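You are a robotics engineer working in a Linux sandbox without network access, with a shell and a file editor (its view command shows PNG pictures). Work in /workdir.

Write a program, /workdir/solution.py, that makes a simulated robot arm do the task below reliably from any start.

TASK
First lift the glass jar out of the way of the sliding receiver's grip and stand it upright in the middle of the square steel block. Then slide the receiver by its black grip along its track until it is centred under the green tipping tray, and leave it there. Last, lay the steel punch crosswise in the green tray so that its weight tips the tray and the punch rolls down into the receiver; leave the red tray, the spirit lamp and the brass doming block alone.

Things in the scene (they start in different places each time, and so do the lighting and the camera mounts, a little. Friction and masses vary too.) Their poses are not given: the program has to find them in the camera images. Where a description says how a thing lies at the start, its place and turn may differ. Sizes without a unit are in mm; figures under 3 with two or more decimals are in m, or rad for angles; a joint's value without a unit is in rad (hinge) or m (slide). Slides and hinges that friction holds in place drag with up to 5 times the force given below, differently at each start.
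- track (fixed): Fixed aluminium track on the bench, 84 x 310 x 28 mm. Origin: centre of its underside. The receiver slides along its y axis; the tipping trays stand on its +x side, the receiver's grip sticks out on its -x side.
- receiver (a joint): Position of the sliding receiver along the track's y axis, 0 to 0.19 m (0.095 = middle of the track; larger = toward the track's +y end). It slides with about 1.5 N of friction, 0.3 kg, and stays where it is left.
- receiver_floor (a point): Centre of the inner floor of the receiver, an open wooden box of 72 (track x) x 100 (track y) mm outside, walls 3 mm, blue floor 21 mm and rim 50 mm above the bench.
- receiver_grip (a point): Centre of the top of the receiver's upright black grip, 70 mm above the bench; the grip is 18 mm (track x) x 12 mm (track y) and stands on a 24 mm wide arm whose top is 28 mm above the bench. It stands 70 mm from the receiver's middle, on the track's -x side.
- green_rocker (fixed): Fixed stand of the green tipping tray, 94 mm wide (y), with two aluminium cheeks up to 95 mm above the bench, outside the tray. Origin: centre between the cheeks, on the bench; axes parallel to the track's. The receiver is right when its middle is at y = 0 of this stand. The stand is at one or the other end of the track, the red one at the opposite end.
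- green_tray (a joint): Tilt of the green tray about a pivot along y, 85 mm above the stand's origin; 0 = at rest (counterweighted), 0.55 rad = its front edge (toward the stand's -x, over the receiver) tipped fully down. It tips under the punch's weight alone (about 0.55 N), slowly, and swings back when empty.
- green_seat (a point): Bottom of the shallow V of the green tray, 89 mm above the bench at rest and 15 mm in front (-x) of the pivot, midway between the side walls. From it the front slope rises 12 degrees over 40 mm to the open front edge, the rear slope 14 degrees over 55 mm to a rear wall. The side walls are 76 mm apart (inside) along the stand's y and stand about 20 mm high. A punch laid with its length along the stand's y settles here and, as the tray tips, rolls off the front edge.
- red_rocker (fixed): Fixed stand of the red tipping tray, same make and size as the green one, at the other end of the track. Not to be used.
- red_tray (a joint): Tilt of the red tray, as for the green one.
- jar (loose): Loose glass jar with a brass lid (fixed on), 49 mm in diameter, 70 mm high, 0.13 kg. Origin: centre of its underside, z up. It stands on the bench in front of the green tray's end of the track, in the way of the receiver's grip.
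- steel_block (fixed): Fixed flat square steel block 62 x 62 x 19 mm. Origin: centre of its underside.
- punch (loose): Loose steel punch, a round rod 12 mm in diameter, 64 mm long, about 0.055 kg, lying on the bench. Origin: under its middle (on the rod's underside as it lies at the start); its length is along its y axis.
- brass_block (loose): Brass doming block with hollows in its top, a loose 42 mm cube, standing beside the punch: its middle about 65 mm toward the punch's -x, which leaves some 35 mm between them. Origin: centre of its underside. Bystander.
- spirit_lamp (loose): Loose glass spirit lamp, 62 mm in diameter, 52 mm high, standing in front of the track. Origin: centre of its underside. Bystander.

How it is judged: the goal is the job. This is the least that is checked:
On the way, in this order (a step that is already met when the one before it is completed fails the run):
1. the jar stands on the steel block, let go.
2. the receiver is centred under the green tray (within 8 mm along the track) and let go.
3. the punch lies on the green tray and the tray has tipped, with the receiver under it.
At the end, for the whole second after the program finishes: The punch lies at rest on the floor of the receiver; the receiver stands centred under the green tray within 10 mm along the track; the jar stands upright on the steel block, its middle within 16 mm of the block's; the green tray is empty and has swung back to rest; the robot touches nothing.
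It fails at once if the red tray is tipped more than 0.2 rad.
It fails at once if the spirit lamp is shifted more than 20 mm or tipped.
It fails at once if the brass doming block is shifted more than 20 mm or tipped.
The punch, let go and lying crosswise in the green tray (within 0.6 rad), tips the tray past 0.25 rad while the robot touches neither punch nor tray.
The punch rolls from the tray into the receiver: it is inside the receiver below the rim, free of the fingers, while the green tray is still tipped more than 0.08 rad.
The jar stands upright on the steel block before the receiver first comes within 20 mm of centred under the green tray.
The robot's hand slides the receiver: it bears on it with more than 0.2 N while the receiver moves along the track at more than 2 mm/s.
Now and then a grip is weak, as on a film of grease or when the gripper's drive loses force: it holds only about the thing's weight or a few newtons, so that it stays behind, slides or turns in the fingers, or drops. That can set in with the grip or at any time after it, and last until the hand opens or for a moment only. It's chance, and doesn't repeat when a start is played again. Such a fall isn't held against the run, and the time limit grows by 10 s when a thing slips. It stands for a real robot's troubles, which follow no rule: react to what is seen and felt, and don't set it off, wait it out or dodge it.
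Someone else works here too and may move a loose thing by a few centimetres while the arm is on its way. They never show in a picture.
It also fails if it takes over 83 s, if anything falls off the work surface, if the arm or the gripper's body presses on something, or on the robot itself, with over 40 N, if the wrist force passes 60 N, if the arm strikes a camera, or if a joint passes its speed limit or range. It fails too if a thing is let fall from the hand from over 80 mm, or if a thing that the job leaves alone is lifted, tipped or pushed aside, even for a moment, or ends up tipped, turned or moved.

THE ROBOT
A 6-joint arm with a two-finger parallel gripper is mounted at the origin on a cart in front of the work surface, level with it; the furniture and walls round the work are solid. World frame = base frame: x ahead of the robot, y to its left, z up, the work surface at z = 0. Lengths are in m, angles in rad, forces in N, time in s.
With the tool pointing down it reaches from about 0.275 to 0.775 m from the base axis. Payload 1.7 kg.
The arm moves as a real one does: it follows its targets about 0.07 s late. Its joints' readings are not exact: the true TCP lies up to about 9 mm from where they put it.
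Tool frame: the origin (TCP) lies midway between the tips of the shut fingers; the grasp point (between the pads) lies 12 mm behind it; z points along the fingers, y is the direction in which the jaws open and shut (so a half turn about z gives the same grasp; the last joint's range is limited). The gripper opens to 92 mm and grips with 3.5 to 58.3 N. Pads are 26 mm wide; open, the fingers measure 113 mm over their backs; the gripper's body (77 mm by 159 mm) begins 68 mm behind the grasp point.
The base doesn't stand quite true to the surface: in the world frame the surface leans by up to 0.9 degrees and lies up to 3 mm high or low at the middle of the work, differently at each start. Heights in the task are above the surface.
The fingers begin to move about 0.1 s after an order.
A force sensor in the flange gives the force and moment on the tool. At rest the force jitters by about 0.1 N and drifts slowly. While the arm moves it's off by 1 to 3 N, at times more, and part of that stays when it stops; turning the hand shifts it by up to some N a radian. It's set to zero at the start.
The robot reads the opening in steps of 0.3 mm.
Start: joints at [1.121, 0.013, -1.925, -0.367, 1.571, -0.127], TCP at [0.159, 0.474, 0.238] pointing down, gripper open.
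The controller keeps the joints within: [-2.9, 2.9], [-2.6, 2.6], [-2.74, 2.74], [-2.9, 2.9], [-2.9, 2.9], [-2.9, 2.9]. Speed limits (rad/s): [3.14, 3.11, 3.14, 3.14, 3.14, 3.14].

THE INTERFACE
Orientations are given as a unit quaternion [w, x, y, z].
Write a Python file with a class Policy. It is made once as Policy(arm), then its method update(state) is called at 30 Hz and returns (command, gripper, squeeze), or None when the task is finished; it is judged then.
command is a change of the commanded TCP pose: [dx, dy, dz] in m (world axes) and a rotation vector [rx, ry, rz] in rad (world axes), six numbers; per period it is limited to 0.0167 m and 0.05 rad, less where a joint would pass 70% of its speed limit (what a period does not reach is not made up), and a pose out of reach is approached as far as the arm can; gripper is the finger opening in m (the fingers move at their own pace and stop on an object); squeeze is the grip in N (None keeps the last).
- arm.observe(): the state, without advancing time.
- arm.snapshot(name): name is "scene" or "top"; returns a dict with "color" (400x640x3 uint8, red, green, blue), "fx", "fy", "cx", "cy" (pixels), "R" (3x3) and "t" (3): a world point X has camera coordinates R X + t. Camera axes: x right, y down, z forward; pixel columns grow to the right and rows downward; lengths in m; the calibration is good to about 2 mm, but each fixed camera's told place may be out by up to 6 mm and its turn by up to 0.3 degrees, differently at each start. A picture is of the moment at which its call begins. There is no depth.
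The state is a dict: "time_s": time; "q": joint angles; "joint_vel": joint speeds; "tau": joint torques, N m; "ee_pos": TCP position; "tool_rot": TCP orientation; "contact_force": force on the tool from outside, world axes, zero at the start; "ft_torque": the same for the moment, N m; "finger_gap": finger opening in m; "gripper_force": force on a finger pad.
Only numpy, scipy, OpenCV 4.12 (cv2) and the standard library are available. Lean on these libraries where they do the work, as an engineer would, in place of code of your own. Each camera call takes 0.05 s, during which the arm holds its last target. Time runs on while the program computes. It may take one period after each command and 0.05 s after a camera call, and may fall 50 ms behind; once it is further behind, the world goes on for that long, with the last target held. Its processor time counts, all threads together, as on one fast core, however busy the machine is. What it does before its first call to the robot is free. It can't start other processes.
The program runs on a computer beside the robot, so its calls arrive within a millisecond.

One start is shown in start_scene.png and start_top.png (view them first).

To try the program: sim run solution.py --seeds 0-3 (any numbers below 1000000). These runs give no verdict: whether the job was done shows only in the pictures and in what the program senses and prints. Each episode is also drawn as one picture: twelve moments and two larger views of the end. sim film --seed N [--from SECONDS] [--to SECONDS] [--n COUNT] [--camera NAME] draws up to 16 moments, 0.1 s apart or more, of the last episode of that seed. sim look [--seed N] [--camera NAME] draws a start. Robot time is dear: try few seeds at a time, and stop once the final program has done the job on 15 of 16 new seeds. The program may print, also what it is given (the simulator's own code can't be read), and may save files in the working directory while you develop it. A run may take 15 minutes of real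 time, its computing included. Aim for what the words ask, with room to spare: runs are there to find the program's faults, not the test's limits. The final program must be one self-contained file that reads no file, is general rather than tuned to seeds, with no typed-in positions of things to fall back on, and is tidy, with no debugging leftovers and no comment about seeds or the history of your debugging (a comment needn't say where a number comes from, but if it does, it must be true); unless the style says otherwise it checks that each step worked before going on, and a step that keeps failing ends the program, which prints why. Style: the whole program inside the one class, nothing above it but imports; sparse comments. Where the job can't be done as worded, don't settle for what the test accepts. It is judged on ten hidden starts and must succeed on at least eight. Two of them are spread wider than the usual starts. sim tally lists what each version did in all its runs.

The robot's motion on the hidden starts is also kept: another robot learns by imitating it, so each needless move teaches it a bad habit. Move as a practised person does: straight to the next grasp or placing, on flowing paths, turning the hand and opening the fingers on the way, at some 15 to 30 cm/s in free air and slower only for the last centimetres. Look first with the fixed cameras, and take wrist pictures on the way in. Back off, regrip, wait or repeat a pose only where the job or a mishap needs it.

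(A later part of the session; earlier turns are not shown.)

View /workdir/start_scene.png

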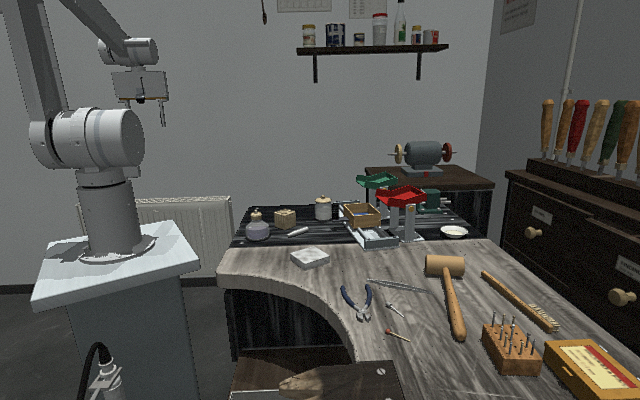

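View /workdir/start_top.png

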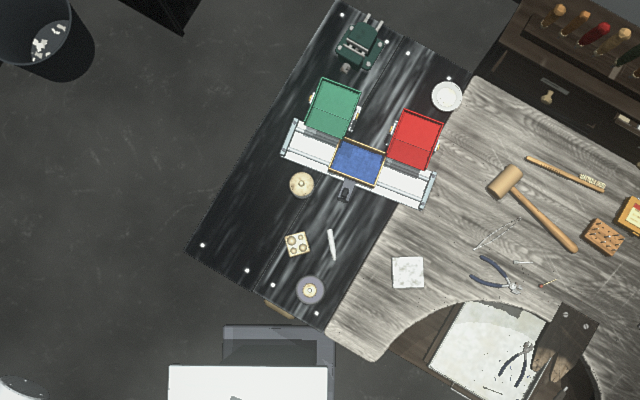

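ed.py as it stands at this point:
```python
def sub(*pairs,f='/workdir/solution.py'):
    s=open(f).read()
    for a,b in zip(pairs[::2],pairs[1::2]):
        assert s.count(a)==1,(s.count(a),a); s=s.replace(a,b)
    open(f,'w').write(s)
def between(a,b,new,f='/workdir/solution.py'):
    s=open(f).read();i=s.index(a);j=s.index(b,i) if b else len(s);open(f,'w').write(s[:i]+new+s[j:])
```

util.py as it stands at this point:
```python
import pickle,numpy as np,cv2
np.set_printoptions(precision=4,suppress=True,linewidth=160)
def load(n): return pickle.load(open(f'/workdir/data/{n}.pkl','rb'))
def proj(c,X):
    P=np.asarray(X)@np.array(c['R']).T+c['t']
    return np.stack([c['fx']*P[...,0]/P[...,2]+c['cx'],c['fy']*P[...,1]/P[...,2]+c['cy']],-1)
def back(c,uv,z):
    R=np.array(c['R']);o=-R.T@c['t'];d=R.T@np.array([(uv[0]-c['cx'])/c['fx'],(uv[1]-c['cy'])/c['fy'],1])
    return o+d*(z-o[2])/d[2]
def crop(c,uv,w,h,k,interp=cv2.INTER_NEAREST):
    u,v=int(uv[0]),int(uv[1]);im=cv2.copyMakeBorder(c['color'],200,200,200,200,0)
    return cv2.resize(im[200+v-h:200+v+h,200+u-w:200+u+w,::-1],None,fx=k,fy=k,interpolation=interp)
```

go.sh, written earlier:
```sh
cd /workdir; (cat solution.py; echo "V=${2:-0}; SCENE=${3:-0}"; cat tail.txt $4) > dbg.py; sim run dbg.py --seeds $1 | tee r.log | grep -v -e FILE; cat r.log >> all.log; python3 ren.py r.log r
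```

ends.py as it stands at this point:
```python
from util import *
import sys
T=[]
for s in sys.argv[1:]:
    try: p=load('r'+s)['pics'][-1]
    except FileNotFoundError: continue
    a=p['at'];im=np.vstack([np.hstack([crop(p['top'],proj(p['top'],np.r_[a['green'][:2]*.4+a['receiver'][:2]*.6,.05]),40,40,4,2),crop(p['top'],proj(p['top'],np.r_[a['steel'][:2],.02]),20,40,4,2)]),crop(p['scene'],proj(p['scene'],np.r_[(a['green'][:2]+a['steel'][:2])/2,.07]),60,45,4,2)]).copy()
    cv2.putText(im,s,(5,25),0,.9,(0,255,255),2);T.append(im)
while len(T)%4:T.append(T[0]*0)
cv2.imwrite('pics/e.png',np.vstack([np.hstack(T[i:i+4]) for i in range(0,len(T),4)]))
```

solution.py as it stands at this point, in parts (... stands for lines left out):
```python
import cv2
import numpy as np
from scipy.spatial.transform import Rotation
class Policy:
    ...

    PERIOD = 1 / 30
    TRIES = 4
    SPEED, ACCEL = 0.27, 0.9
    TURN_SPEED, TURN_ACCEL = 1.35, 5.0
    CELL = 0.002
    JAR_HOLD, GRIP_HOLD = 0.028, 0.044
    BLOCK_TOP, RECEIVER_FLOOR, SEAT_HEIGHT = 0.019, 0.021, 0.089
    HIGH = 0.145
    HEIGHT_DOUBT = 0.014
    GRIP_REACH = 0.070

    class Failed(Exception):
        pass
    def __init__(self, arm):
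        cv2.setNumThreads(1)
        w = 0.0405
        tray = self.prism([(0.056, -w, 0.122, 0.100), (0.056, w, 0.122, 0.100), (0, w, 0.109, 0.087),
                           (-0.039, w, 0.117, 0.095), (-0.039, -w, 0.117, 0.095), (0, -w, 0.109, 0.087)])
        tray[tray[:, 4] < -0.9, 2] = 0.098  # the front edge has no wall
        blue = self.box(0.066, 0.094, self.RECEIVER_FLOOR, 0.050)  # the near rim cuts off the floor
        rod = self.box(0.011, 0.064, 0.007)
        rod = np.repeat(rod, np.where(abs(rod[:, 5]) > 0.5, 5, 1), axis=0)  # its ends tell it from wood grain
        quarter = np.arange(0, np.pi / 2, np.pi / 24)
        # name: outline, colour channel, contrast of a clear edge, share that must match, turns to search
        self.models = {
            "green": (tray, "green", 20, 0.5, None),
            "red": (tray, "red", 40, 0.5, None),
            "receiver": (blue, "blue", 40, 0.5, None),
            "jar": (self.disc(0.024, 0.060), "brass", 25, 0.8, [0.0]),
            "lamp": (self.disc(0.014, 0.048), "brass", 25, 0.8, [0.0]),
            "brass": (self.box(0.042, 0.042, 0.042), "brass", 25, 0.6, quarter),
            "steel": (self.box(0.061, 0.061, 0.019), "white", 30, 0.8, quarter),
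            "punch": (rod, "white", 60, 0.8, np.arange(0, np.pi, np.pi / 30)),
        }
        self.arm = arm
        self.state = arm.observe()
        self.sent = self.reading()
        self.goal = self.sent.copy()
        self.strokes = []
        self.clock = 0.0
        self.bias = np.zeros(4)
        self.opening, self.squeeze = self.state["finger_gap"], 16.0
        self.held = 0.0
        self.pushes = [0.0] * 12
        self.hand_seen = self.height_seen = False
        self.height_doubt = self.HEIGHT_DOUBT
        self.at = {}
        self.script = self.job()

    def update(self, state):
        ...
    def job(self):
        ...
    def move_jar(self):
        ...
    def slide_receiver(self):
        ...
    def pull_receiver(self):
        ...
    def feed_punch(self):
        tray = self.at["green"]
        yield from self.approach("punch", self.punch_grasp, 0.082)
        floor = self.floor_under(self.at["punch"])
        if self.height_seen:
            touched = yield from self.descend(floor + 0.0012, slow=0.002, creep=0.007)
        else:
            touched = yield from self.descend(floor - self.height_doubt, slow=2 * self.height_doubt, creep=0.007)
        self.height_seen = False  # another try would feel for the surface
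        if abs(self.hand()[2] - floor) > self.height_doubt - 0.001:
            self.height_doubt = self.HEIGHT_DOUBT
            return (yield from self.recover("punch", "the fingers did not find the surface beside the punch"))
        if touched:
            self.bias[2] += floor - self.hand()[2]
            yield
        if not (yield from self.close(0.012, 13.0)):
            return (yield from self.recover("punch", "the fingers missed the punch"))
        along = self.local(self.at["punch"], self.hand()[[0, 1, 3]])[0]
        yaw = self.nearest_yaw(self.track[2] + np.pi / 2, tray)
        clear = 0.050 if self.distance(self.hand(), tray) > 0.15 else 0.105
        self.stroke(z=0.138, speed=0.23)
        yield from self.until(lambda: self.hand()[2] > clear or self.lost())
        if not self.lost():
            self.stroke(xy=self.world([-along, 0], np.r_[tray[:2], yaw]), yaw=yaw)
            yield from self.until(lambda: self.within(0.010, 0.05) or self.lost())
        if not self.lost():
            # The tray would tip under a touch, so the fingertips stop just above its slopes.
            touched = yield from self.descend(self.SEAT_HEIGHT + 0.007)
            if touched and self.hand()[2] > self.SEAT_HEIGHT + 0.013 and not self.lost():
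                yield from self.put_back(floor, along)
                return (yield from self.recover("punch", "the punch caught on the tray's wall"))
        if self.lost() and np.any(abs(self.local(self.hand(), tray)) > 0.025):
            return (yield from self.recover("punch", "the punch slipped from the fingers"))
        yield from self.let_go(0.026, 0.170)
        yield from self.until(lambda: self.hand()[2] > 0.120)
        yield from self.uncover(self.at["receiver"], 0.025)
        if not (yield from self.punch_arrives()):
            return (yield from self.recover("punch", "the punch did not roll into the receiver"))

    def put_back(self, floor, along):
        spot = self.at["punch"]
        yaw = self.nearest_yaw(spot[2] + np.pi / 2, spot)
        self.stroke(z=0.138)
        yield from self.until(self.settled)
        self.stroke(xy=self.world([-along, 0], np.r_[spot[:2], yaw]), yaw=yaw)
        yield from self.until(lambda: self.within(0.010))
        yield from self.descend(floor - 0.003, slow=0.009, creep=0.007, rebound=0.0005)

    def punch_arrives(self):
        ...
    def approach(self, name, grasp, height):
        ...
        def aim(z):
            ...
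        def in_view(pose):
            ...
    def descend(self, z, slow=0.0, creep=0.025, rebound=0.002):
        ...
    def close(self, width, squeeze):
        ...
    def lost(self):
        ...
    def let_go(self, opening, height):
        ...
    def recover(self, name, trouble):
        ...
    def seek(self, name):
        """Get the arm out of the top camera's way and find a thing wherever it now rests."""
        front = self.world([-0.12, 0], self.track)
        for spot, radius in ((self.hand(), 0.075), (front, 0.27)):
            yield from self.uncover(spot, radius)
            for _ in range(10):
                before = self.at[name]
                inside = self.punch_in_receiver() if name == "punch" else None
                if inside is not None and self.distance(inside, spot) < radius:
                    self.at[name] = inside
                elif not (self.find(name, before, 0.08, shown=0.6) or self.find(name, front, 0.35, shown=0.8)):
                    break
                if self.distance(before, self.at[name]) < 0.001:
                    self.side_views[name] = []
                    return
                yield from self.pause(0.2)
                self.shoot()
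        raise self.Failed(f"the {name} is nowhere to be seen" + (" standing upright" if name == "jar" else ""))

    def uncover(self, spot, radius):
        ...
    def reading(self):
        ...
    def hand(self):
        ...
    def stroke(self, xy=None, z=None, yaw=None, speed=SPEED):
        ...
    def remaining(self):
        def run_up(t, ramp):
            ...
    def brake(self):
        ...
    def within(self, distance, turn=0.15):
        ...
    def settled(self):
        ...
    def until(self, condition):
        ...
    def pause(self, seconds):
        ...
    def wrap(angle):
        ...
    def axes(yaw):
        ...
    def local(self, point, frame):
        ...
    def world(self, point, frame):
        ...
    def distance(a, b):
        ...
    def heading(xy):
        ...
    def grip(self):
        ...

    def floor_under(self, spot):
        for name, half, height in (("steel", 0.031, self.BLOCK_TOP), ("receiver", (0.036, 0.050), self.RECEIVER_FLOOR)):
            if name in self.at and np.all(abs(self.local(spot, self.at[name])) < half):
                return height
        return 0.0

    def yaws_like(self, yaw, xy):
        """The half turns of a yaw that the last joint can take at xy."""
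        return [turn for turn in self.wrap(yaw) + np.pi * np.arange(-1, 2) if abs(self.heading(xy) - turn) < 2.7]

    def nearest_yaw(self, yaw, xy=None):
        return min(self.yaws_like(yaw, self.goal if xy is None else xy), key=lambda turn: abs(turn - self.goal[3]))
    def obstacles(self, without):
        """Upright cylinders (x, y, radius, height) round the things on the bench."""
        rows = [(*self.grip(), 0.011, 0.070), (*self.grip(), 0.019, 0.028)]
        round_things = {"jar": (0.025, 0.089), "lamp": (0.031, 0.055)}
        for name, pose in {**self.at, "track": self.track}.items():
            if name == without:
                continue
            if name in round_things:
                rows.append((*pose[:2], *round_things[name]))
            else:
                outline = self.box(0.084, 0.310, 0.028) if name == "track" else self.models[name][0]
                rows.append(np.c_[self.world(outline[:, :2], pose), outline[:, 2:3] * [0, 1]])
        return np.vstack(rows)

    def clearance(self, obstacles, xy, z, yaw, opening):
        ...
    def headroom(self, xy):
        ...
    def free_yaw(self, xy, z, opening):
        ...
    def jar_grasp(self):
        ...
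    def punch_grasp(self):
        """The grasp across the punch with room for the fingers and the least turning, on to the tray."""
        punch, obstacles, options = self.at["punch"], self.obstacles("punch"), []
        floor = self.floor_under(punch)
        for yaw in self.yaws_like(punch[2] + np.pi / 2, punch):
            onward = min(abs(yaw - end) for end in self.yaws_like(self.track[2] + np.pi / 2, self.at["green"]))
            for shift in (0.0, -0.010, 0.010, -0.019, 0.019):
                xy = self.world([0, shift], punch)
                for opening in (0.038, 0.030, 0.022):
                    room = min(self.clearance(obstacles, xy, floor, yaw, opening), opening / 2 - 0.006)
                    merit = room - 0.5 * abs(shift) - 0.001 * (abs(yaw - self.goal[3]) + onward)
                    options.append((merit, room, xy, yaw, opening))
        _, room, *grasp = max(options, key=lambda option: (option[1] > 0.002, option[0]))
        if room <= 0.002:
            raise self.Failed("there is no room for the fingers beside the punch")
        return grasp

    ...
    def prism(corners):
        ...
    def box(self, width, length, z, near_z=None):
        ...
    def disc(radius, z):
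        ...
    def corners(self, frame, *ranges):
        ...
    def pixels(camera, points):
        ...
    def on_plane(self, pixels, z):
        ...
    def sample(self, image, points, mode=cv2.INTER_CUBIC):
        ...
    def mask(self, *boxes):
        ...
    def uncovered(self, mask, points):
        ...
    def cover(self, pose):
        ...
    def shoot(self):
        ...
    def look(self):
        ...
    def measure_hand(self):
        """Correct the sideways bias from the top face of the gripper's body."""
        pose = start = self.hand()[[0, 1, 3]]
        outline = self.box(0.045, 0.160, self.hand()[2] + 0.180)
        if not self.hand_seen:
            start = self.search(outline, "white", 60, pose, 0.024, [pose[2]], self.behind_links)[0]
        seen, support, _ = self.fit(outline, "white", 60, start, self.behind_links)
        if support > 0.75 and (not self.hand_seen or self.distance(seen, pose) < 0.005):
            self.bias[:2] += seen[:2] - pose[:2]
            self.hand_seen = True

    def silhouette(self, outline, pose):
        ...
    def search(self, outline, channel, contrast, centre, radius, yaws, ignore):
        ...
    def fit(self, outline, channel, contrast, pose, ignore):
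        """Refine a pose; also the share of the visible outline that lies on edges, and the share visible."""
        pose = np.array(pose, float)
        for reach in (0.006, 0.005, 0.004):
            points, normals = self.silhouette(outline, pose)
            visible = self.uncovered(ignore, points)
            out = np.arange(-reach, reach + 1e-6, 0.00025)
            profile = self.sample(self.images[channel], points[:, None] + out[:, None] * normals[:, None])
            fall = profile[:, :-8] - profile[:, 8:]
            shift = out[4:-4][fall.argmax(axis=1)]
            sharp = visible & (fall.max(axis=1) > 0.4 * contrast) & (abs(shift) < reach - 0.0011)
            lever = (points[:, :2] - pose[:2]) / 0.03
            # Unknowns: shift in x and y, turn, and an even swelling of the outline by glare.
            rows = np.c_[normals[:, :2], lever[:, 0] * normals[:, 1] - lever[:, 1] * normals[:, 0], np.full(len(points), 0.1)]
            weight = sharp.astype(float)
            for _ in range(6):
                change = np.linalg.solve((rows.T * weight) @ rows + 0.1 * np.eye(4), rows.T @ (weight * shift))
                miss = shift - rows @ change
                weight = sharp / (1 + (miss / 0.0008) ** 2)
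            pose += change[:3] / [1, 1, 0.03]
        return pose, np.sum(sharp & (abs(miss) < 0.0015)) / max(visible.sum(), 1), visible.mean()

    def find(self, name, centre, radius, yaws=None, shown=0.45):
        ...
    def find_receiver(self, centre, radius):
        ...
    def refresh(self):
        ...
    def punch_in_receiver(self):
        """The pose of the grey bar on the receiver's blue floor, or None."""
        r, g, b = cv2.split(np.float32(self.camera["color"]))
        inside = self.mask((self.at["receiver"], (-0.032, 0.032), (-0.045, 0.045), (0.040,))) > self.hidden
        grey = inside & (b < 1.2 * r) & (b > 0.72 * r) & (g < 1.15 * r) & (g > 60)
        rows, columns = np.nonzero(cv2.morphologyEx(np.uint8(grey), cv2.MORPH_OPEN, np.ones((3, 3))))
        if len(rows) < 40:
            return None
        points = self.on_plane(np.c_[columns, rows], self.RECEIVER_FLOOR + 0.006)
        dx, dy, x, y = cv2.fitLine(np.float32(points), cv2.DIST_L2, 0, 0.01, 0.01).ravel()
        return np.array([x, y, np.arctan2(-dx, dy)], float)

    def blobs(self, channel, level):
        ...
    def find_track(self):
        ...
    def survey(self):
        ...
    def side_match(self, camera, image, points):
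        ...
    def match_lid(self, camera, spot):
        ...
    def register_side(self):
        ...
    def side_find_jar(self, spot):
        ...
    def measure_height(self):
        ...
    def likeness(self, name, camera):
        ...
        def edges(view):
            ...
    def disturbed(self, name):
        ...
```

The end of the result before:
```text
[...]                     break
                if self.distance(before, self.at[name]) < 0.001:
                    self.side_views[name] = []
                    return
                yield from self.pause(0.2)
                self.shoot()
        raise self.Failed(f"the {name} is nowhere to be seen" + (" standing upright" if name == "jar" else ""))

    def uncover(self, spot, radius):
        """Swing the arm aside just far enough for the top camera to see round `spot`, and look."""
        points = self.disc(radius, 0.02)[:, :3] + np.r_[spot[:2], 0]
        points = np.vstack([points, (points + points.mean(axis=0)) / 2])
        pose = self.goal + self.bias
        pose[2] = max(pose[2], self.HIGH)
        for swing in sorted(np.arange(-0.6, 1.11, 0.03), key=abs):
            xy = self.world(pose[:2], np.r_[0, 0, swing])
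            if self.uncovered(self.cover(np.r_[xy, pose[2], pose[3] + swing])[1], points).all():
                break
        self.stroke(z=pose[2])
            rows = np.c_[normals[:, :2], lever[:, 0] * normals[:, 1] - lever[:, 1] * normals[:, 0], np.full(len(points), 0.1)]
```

```bash
cd /workdir; python3 - <<'E'
from ed import *
sub('''            rows = np.c_[normals[:, :2], lever[:, 0] * normals[:, 1] - lever[:, 1] * normals[:, 0], np.full(len(points), 0.1)]
''','''            moment = lever[:, 0] * normals[:, 1] - lever[:, 1] * normals[:, 0]
            rows = np.c_[normals[:, :2], moment, np.full(len(points), 0.1)]
''','support > 0.75 and (not','support > 0.7 and (not')
from util import *
import glob
fast=[];slow=[]
for f in glob.glob('data/[rz][0-9]*.pkl'):
    L=pickle.load(open(f,'rb'))['log'];F=np.array([l['contact_force'][2] for l in L]);a=b=0
    for i in range(12,len(L)-3):
        if all(('descend' in l['w'] or 'guarded' in l['w']) for l in L[i:i+3]):
            p=F[i]-np.median(F[i-11:i-3])
            if L[i-1]['sent'][2]-L[i]['sent'][2]>.00084:a=max(a,p)
            elif 'descend' in L[i-3]['w']:b=max(b,p)
    fast.append(a);slow.append(b)
print(np.sort(fast)[-12:],np.sort(slow)[-8:])
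E
cat > fault2.txt <<'E'

Dbg = Policy
class Policy(Dbg):
    n=0
    def punch_arrives(s):
        r=yield from super().punch_arrives(); s.n+=1
        return r and s.n>1
E
bash go.sh 210 0 0 fault2.txt
```

```text
[2.2628 2.269  2.2953 2.3229 2.3852 2.3852 2.5461 2.5875 2.629  2.629  3.5565 3.5565] [0.7675 0.8876 0.9257 1.0063 1.0142 1.034  1.0797 1.4975]
seed 210: ran (21.72 s, 0.74 s of it while the program computed)
  peaks (forces smoothed over 0.04 s; joint_speed as a share of its limit): {'wrist_N': 16.0, 'joint_speed': 0.5}
  printed:
    At 20.3 s: the punch did not roll into the receiver.
    Stopped: there is no room for the fingers beside the punch
    like 0.98, z28:-, z37:touch 12.3, z44:-, like 0.92, z1:-, z96:- | jar [-3.4 -2.4] recv -2.1
seed 210 drawn, picture: /workdir/pics/film_43_210.png
1 run
```

```bash
cd /workdir; python3 - <<'E'
from ed import *
sub('''                inside = self.punch_in_receiver() if name == "punch" else None
                if inside is not None and self.distance(inside, spot) < radius:
                    self.at[name] = inside
                elif not (''','''                if not (''','''            yield from self.uncover(spot, radius)
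''','''            yield from self.uncover(spot, radius)
            if name == "punch" and self.punch_in_receiver() is not None:
                raise self.Failed("the punch has dropped into the receiver, where the tray keeps the hand from it")
''','outline[:, 2:3] * [0, 1]','outline[:, 2:4].max(axis=1)[:, None] * [0, 1]',
'''        floor = self.floor_under(self.at["punch"])
''','','descend(floor + 0.0012','descend(0.0012','descend(floor - self.height_doubt','descend(-self.height_doubt','abs(self.hand()[2] - floor) >','abs(self.hand()[2]) >','self.bias[2] += floor - self.hand()[2]','self.bias[2] -= self.hand()[2]',
'self.put_back(floor, along)','self.put_back(along)','put_back(self, floor, along)','put_back(self, along)','descend(floor - 0.003','descend(-0.003',
'''        floor = self.floor_under(punch)
''','','obstacles, xy, floor, yaw','obstacles, xy, 0.0, yaw','BLOCK_TOP, RECEIVER_FLOOR, SEAT_HEIGHT = 0.019, 0.021, 0.089','BLOCK_TOP, SEAT_HEIGHT = 0.019, 0.089','0.094, self.RECEIVER_FLOOR,','0.094, 0.021,','The pose of the grey bar','The middle of the grey bar')
between('        for name, half, height in','    def yaws_like','''        on_block = "steel" in self.at and np.all(abs(self.local(spot, self.at["steel"])) < 0.031)
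        return self.BLOCK_TOP if on_block else 0.0

''')
between('        if len(rows) < 40','    def blobs','''        return self.on_plane(np.c_[columns, rows], 0.027).mean(axis=0) if len(rows) >= 40 else None

''')
E
grep -n "RECEIVER_FLOOR" solution.py; awk 'length>120' solution.py; sim run solution.py --seeds 1000-1007 | tee f1.log
```

```text
seed 1000: ran (18.42 s, 0.33 s of it while the program computed)
  peaks (forces smoothed over 0.04 s; joint_speed as a share of its limit): {'wrist_N': 13.51, 'joint_speed': 0.39}
  printed:
    Done: jar on the block, receiver under the green tray, punch in the receiver.
seed 1001: ran (18.04 s, 0.34 s of it while the program computed)
  peaks (forces smoothed over 0.04 s; joint_speed as a share of its limit): {'wrist_N': 17.3, 'joint_speed': 0.51}
  printed:
    Done: jar on the block, receiver under the green tray, punch in the receiver.
seed 1002: ran (17.57 s, 0.3 s of it while the program computed)
  peaks (forces smoothed over 0.04 s; joint_speed as a share of its limit): {'wrist_N': 14.11, 'joint_speed': 0.48}
  printed:
    Done: jar on the block, receiver under the green tray, punch in the receiver.
seed 1003: ran (17.47 s, 0.34 s of it while the program computed)
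  peaks (forces smoothed over 0.04 s; joint_speed as a share of its limit): {'wrist_N': 17.33, 'joint_speed': 0.58}
  printed:
    Done: jar on the block, receiver under the green tray, punch in the receiver.
seed 1004: ran (17.97 s, 0.3 s of it while the program computed)
  peaks (forces smoothed over 0.04 s; joint_speed as a share of its limit): {'wrist_N': 16.34, 'joint_speed': 0.42}
  printed:
    Done: jar on the block, receiver under the green tray, punch in the receiver.
seed 1005: ran (17.94 s, 0.42 s of it while the program computed)
  peaks (forces smoothed over 0.04 s; joint_speed as a share of its limit): {'wrist_N': 17.99, 'joint_speed': 0.51}
  printed:
    Done: jar on the block, receiver under the green tray, punch in the receiver.
seed 1006: ran (18.87 s, 0.38 s of it while the program computed)
  peaks (forces smoothed over 0.04 s; joint_speed as a share of its limit): {'wrist_N': 14.45, 'joint_speed': 0.54}
  printed:
    Done: jar on the block, receiver under the green tray, punch in the receiver.
seed 1007: ran (18.81 s, 0.41 s of it while the program computed)
  peaks (forces smoothed over 0.04 s; joint_speed as a share of its limit): {'wrist_N': 10.68, 'joint_speed': 0.48}
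  printed:
    Done: jar on the block, receiver under the green tray, punch in the receiver.
seed 1000 drawn, picture: /workdir/pics/film_51_1000.png
seed 1001 drawn, picture: /workdir/pics/film_51_1001.png
seed 1002 drawn, picture: /workdir/pics/film_51_1002.png
seed 1003 drawn, picture: /workdir/pics/film_51_1003.png
seed 1004 drawn, picture: /workdir/pics/film_51_1004.png
seed 1005 drawn, picture: /workdir/pics/film_51_1005.png
seed 1006 drawn, picture: /workdir/pics/film_51_1006.png
seed 1007 drawn, picture: /workdir/pics/film_51_1007.png
8 run
```

```bash
cd /workdir; sim run solution.py --seeds 1008-1015 | tee f2.log | grep -v drawn; python3 - <<'E'
import cv2,glob,numpy as np
T=[]
for s in range(1000,1016):
    im=cv2.imread(glob.glob(f'pics/film_*_{s}.png')[0]);a=cv2.resize(im[720:1020,150:450],(480,480),interpolation=2);cv2.putText(a,str(s),(5,25),0,.8,(0,255,255),2);T.append(a)
cv2.imwrite('pics/e.png',np.vstack([np.hstack(T[i:i+4]) for i in range(0,16,4)]))
E
```

View /workdir/pics/e.png

```text
seed 1008: ran (17.91 s, 0.38 s of it while the program computed)
  peaks (forces smoothed over 0.04 s; joint_speed as a share of its limit): {'wrist_N': 17.74, 'joint_speed': 0.4}
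  printed:
    Done: jar on the block, receiver under the green tray, punch in the receiver.
seed 1009: ran (18.7 s, 0.37 s of it while the program computed)
  peaks (forces smoothed over 0.04 s; joint_speed as a share of its limit): {'wrist_N': 19.74, 'joint_speed': 0.52}
  printed:
    Done: jar on the block, receiver under the green tray, punch in the receiver.
seed 1010: ran (18.23 s, 0.42 s of it while the program computed)
  peaks (forces smoothed over 0.04 s; joint_speed as a share of its limit): {'wrist_N': 11.32, 'joint_speed': 0.37}
  printed:
    Done: jar on the block, receiver under the green tray, punch in the receiver.
seed 1011: ran (18.34 s, 0.36 s of it while the program computed)
  peaks (forces smoothed over 0.04 s; joint_speed as a share of its limit): {'wrist_N': 17.15, 'joint_speed': 0.38}
  printed:
    Done: jar on the block, receiver under the green tray, punch in the receiver.
seed 1012: ran (18.79 s, 0.33 s of it while the program computed)
  peaks (forces smoothed over 0.04 s; joint_speed as a share of its limit): {'wrist_N': 13.69, 'joint_speed': 0.54}
  printed:
    Done: jar on the block, receiver under the green tray, punch in the receiver.
seed 1013: ran (18.23 s, 0.35 s of it while the program computed)
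  peaks (forces smoothed over 0.04 s; joint_speed as a share of its limit): {'wrist_N': 15.01, 'joint_speed': 0.34}
  printed:
    Done: jar on the block, receiver under the green tray, punch in the receiver.
seed 1014: ran (18.23 s, 0.23 s of it while the program computed)
  peaks (forces smoothed over 0.04 s; joint_speed as a share of its limit): {'wrist_N': 16.35, 'joint_speed': 0.45}
  printed:
    Done: jar on the block, receiver under the green tray, punch in the receiver.
seed 1015: ran (18.39 s, 0.36 s of it while the program computed)
  peaks (forces smoothed over 0.04 s; joint_speed as a share of its limit): {'wrist_N': 17.93, 'joint_speed': 0.36}
  printed:
    Done: jar on the block, receiver under the green tray, punch in the receiver.
8 run
```

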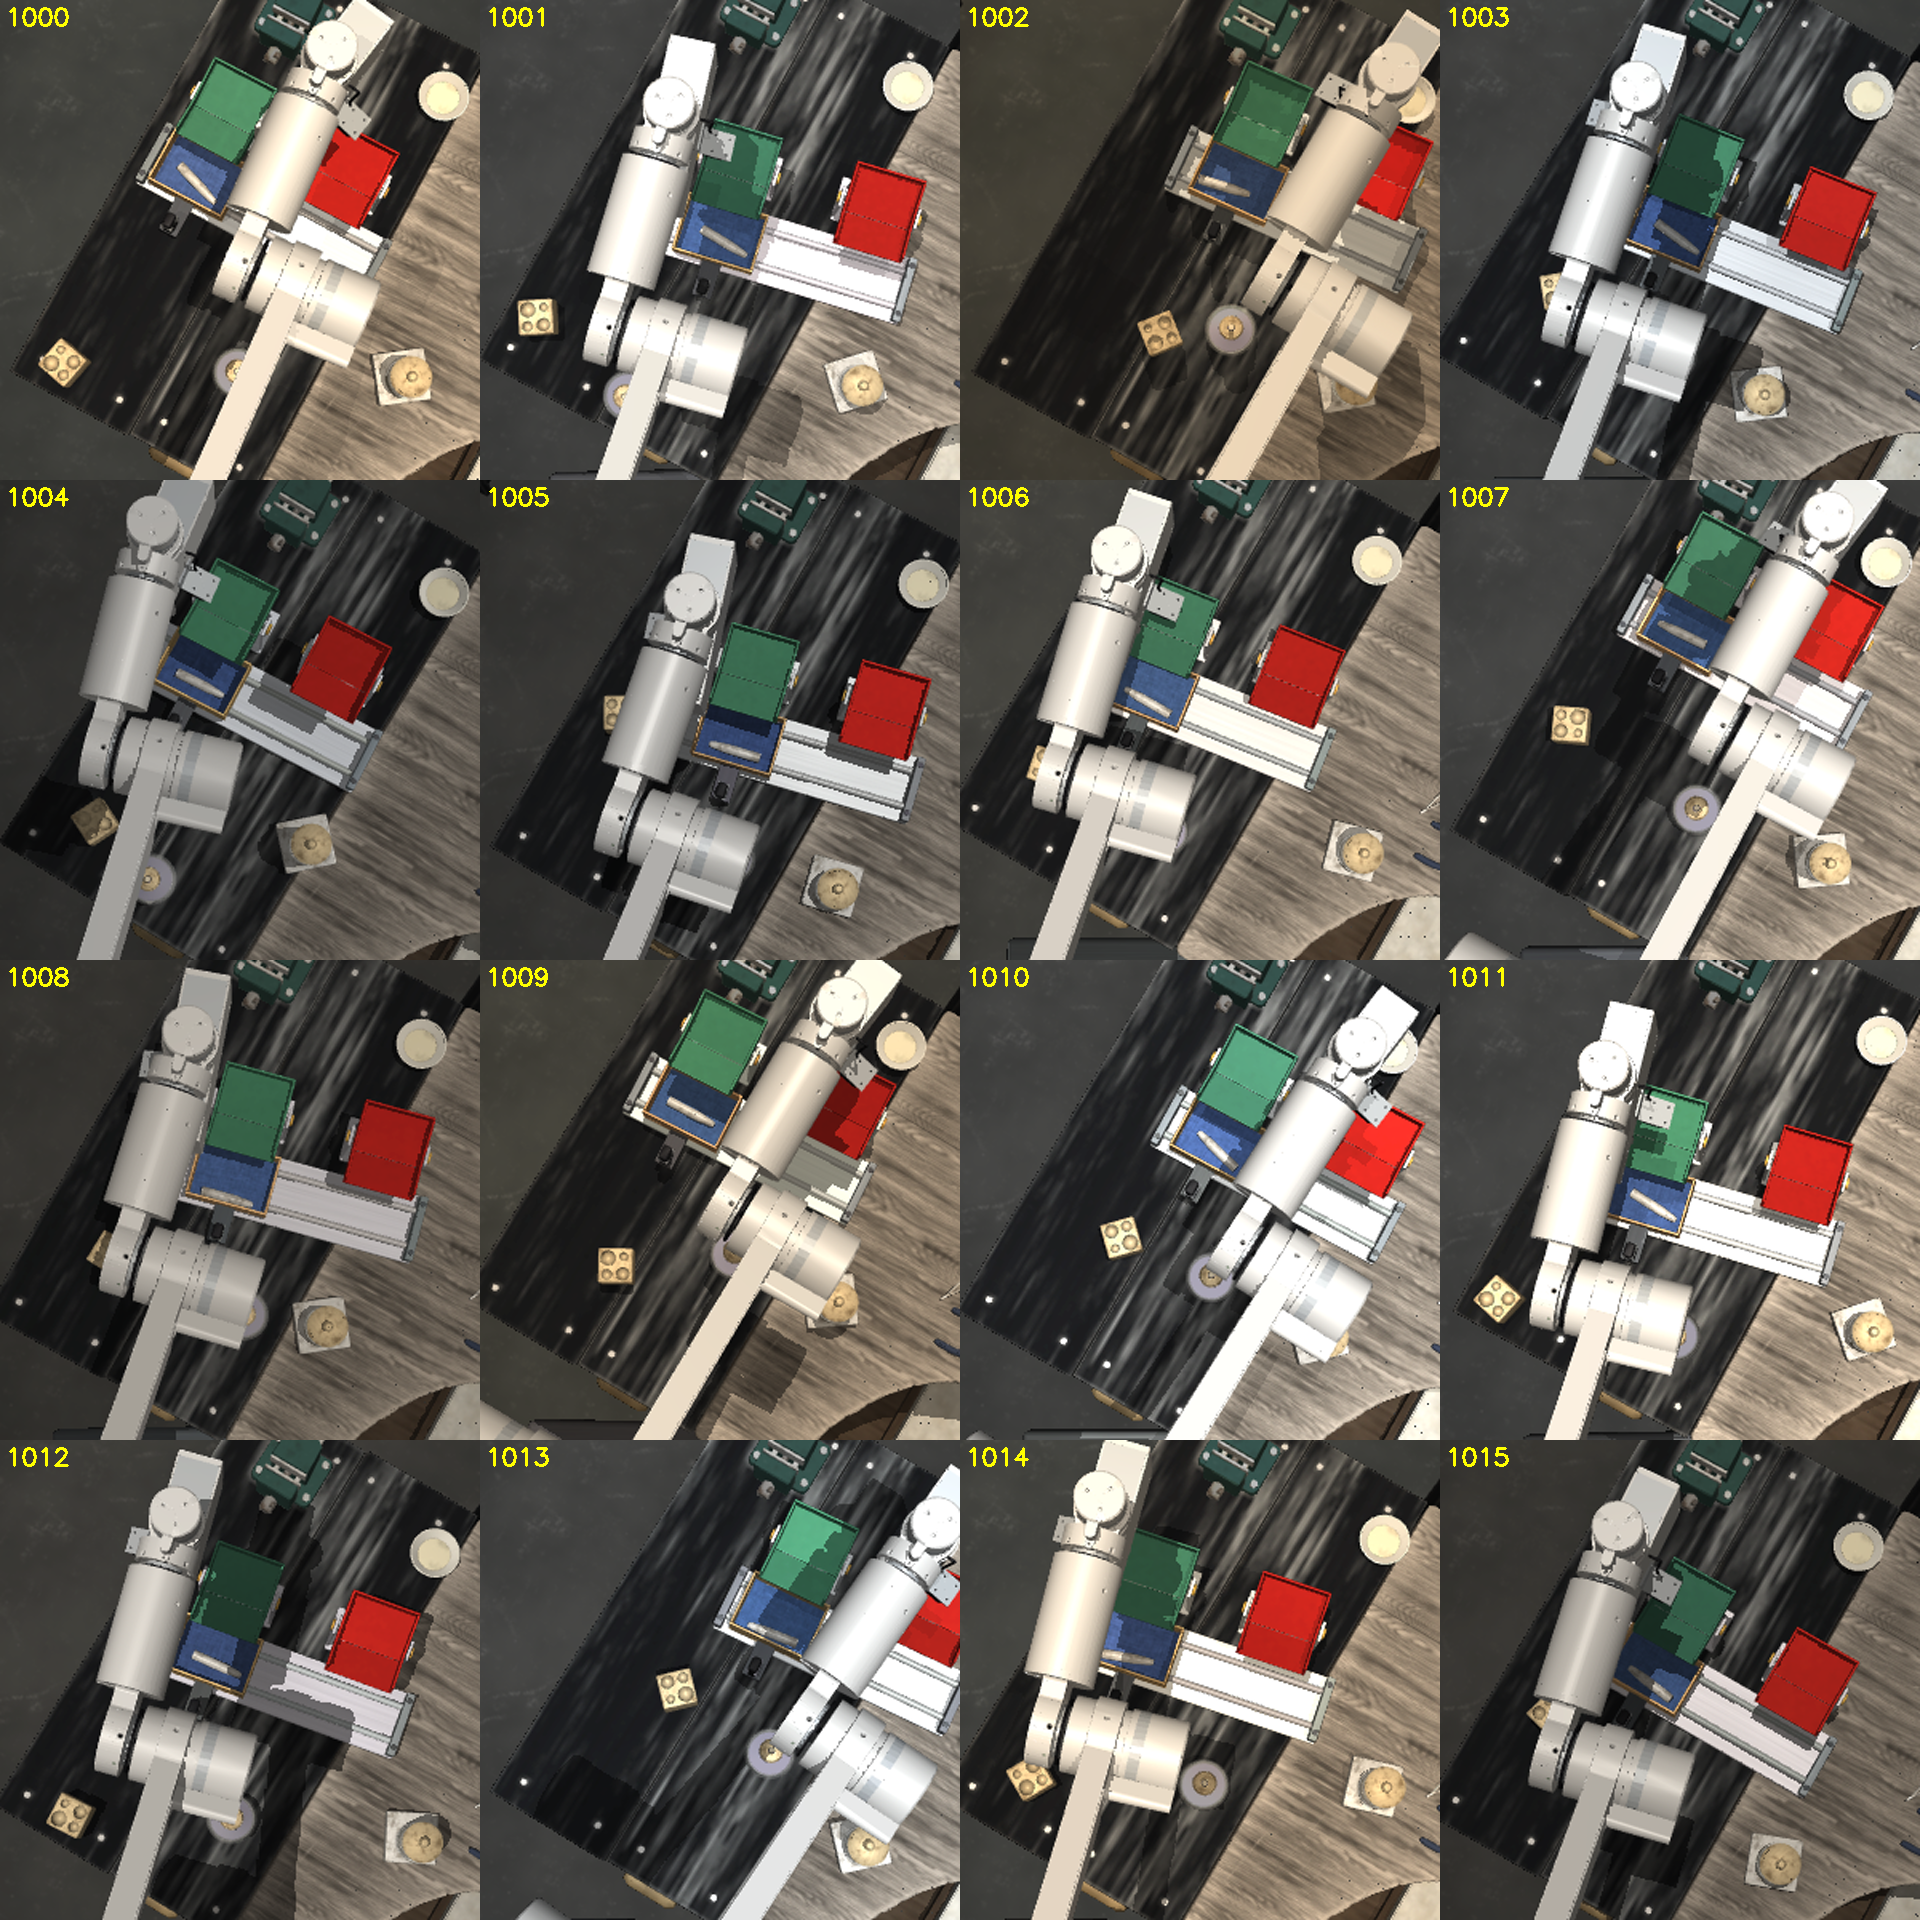

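```bash
cd /workdir; f=$(sim film --seed 1005 --from 14.3 --to 15.8 --n 16 --camera scene | awk '{print $2}'); python3 - <<E
import cv2,numpy as np
im=cv2.imread("$f");h,w=im.shape[0]//4,im.shape[1]//4
T=[cv2.resize(im[i*h+70:i*h+135,j*w+145:j*w+220],None,fx=5,fy=5,interpolation=2) for i in range(4) for j in range(4)]
cv2.imwrite('pics/a.png',np.vstack([np.hstack(T[i:i+4]) for i in range(0,16,4)]))
E
sim tally; grep -nE "open\(|seed|pickle" solution.py; wc -l solution.py
```

View /workdir/pics/a.png

```text
version 1, cap.py: 12 runs, on seeds 0-11; peak wrist force 0 N, highest fall 0 mm, largest shift of a thing to be left alone 0 mm
version 2, hover.py: 2 runs, on seeds 0-1; peak wrist force 0 N, highest fall 0 mm, largest shift of a thing to be left alone 0 mm
version 3, dbg.py: 2 runs, on seeds 0-1; peak wrist force 66 N, highest fall 0 mm, largest shift of a thing to be left alone 0 mm
version 4, dbg.py: 1 runs, on seeds 0; peak wrist force 65 N, highest fall 0 mm, largest shift of a thing to be left alone 0 mm
version 5, dbg.py: 4 runs, on seeds 0-3; peak wrist force 23 N, highest fall 56 mm, largest shift of a thing to be left alone 0 mm
version 6, dbg.py: 10 runs, on seeds 4-13; peak wrist force 39 N, highest fall 62 mm, largest shift of a thing to be left alone 0 mm
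version 7, dbg.py: 4 runs, on seeds 209-212; peak wrist force 30 N, highest fall 60 mm, largest shift of a thing to be left alone 0 mm
version 8, dbg.py: 4 runs, on seeds 0-3; peak wrist force 27 N, highest fall 63 mm, largest shift of a thing to be left alone 0 mm
version 9, dbg.py: 3 runs, on seeds 0-2; peak wrist force 18 N, highest fall 90 mm, largest shift of a thing to be left alone 0 mm
version 10, dbg.py: 1 runs, on seeds 210; peak wrist force 16 N, highest fall 50 mm, largest shift of a thing to be left alone 0 mm
version 11, solution.py as it stands: 16 runs, on seeds 1000-1015; peak wrist force 20 N, highest fall 60 mm, largest shift of a thing to be left alone 0 mm
786 solution.py
```

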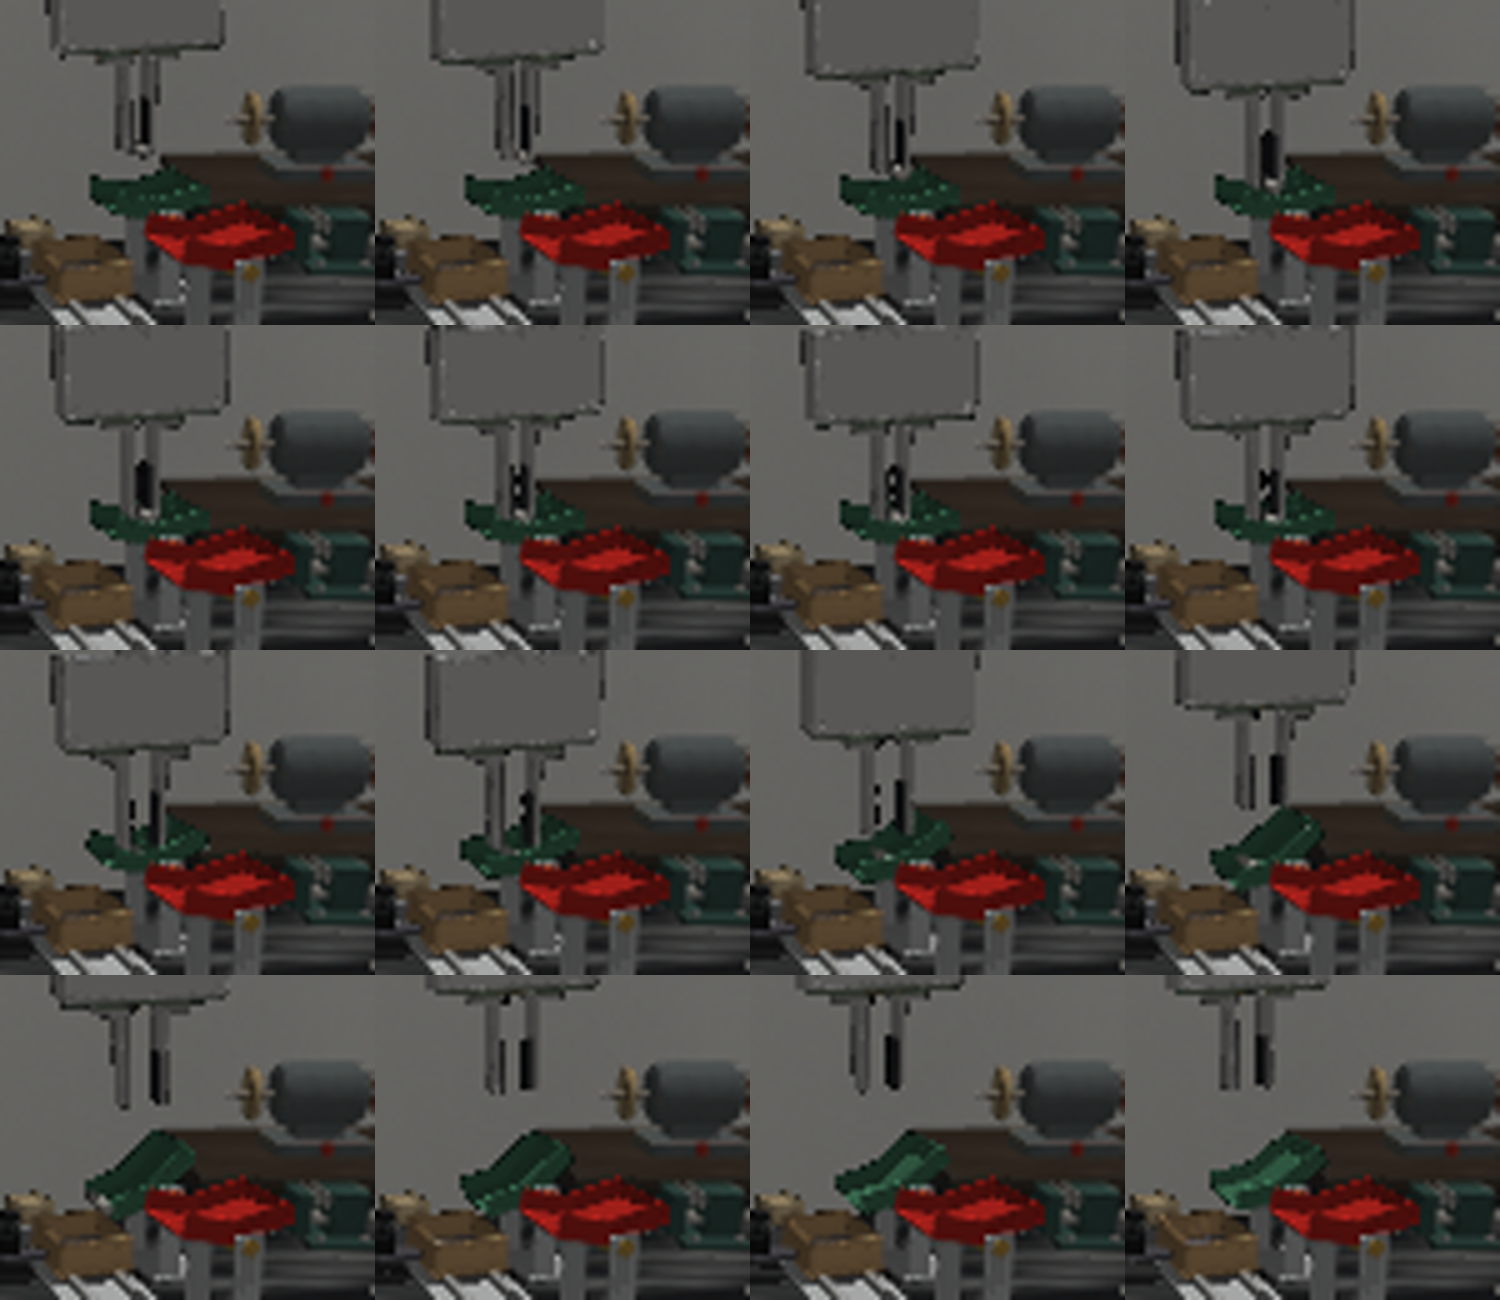

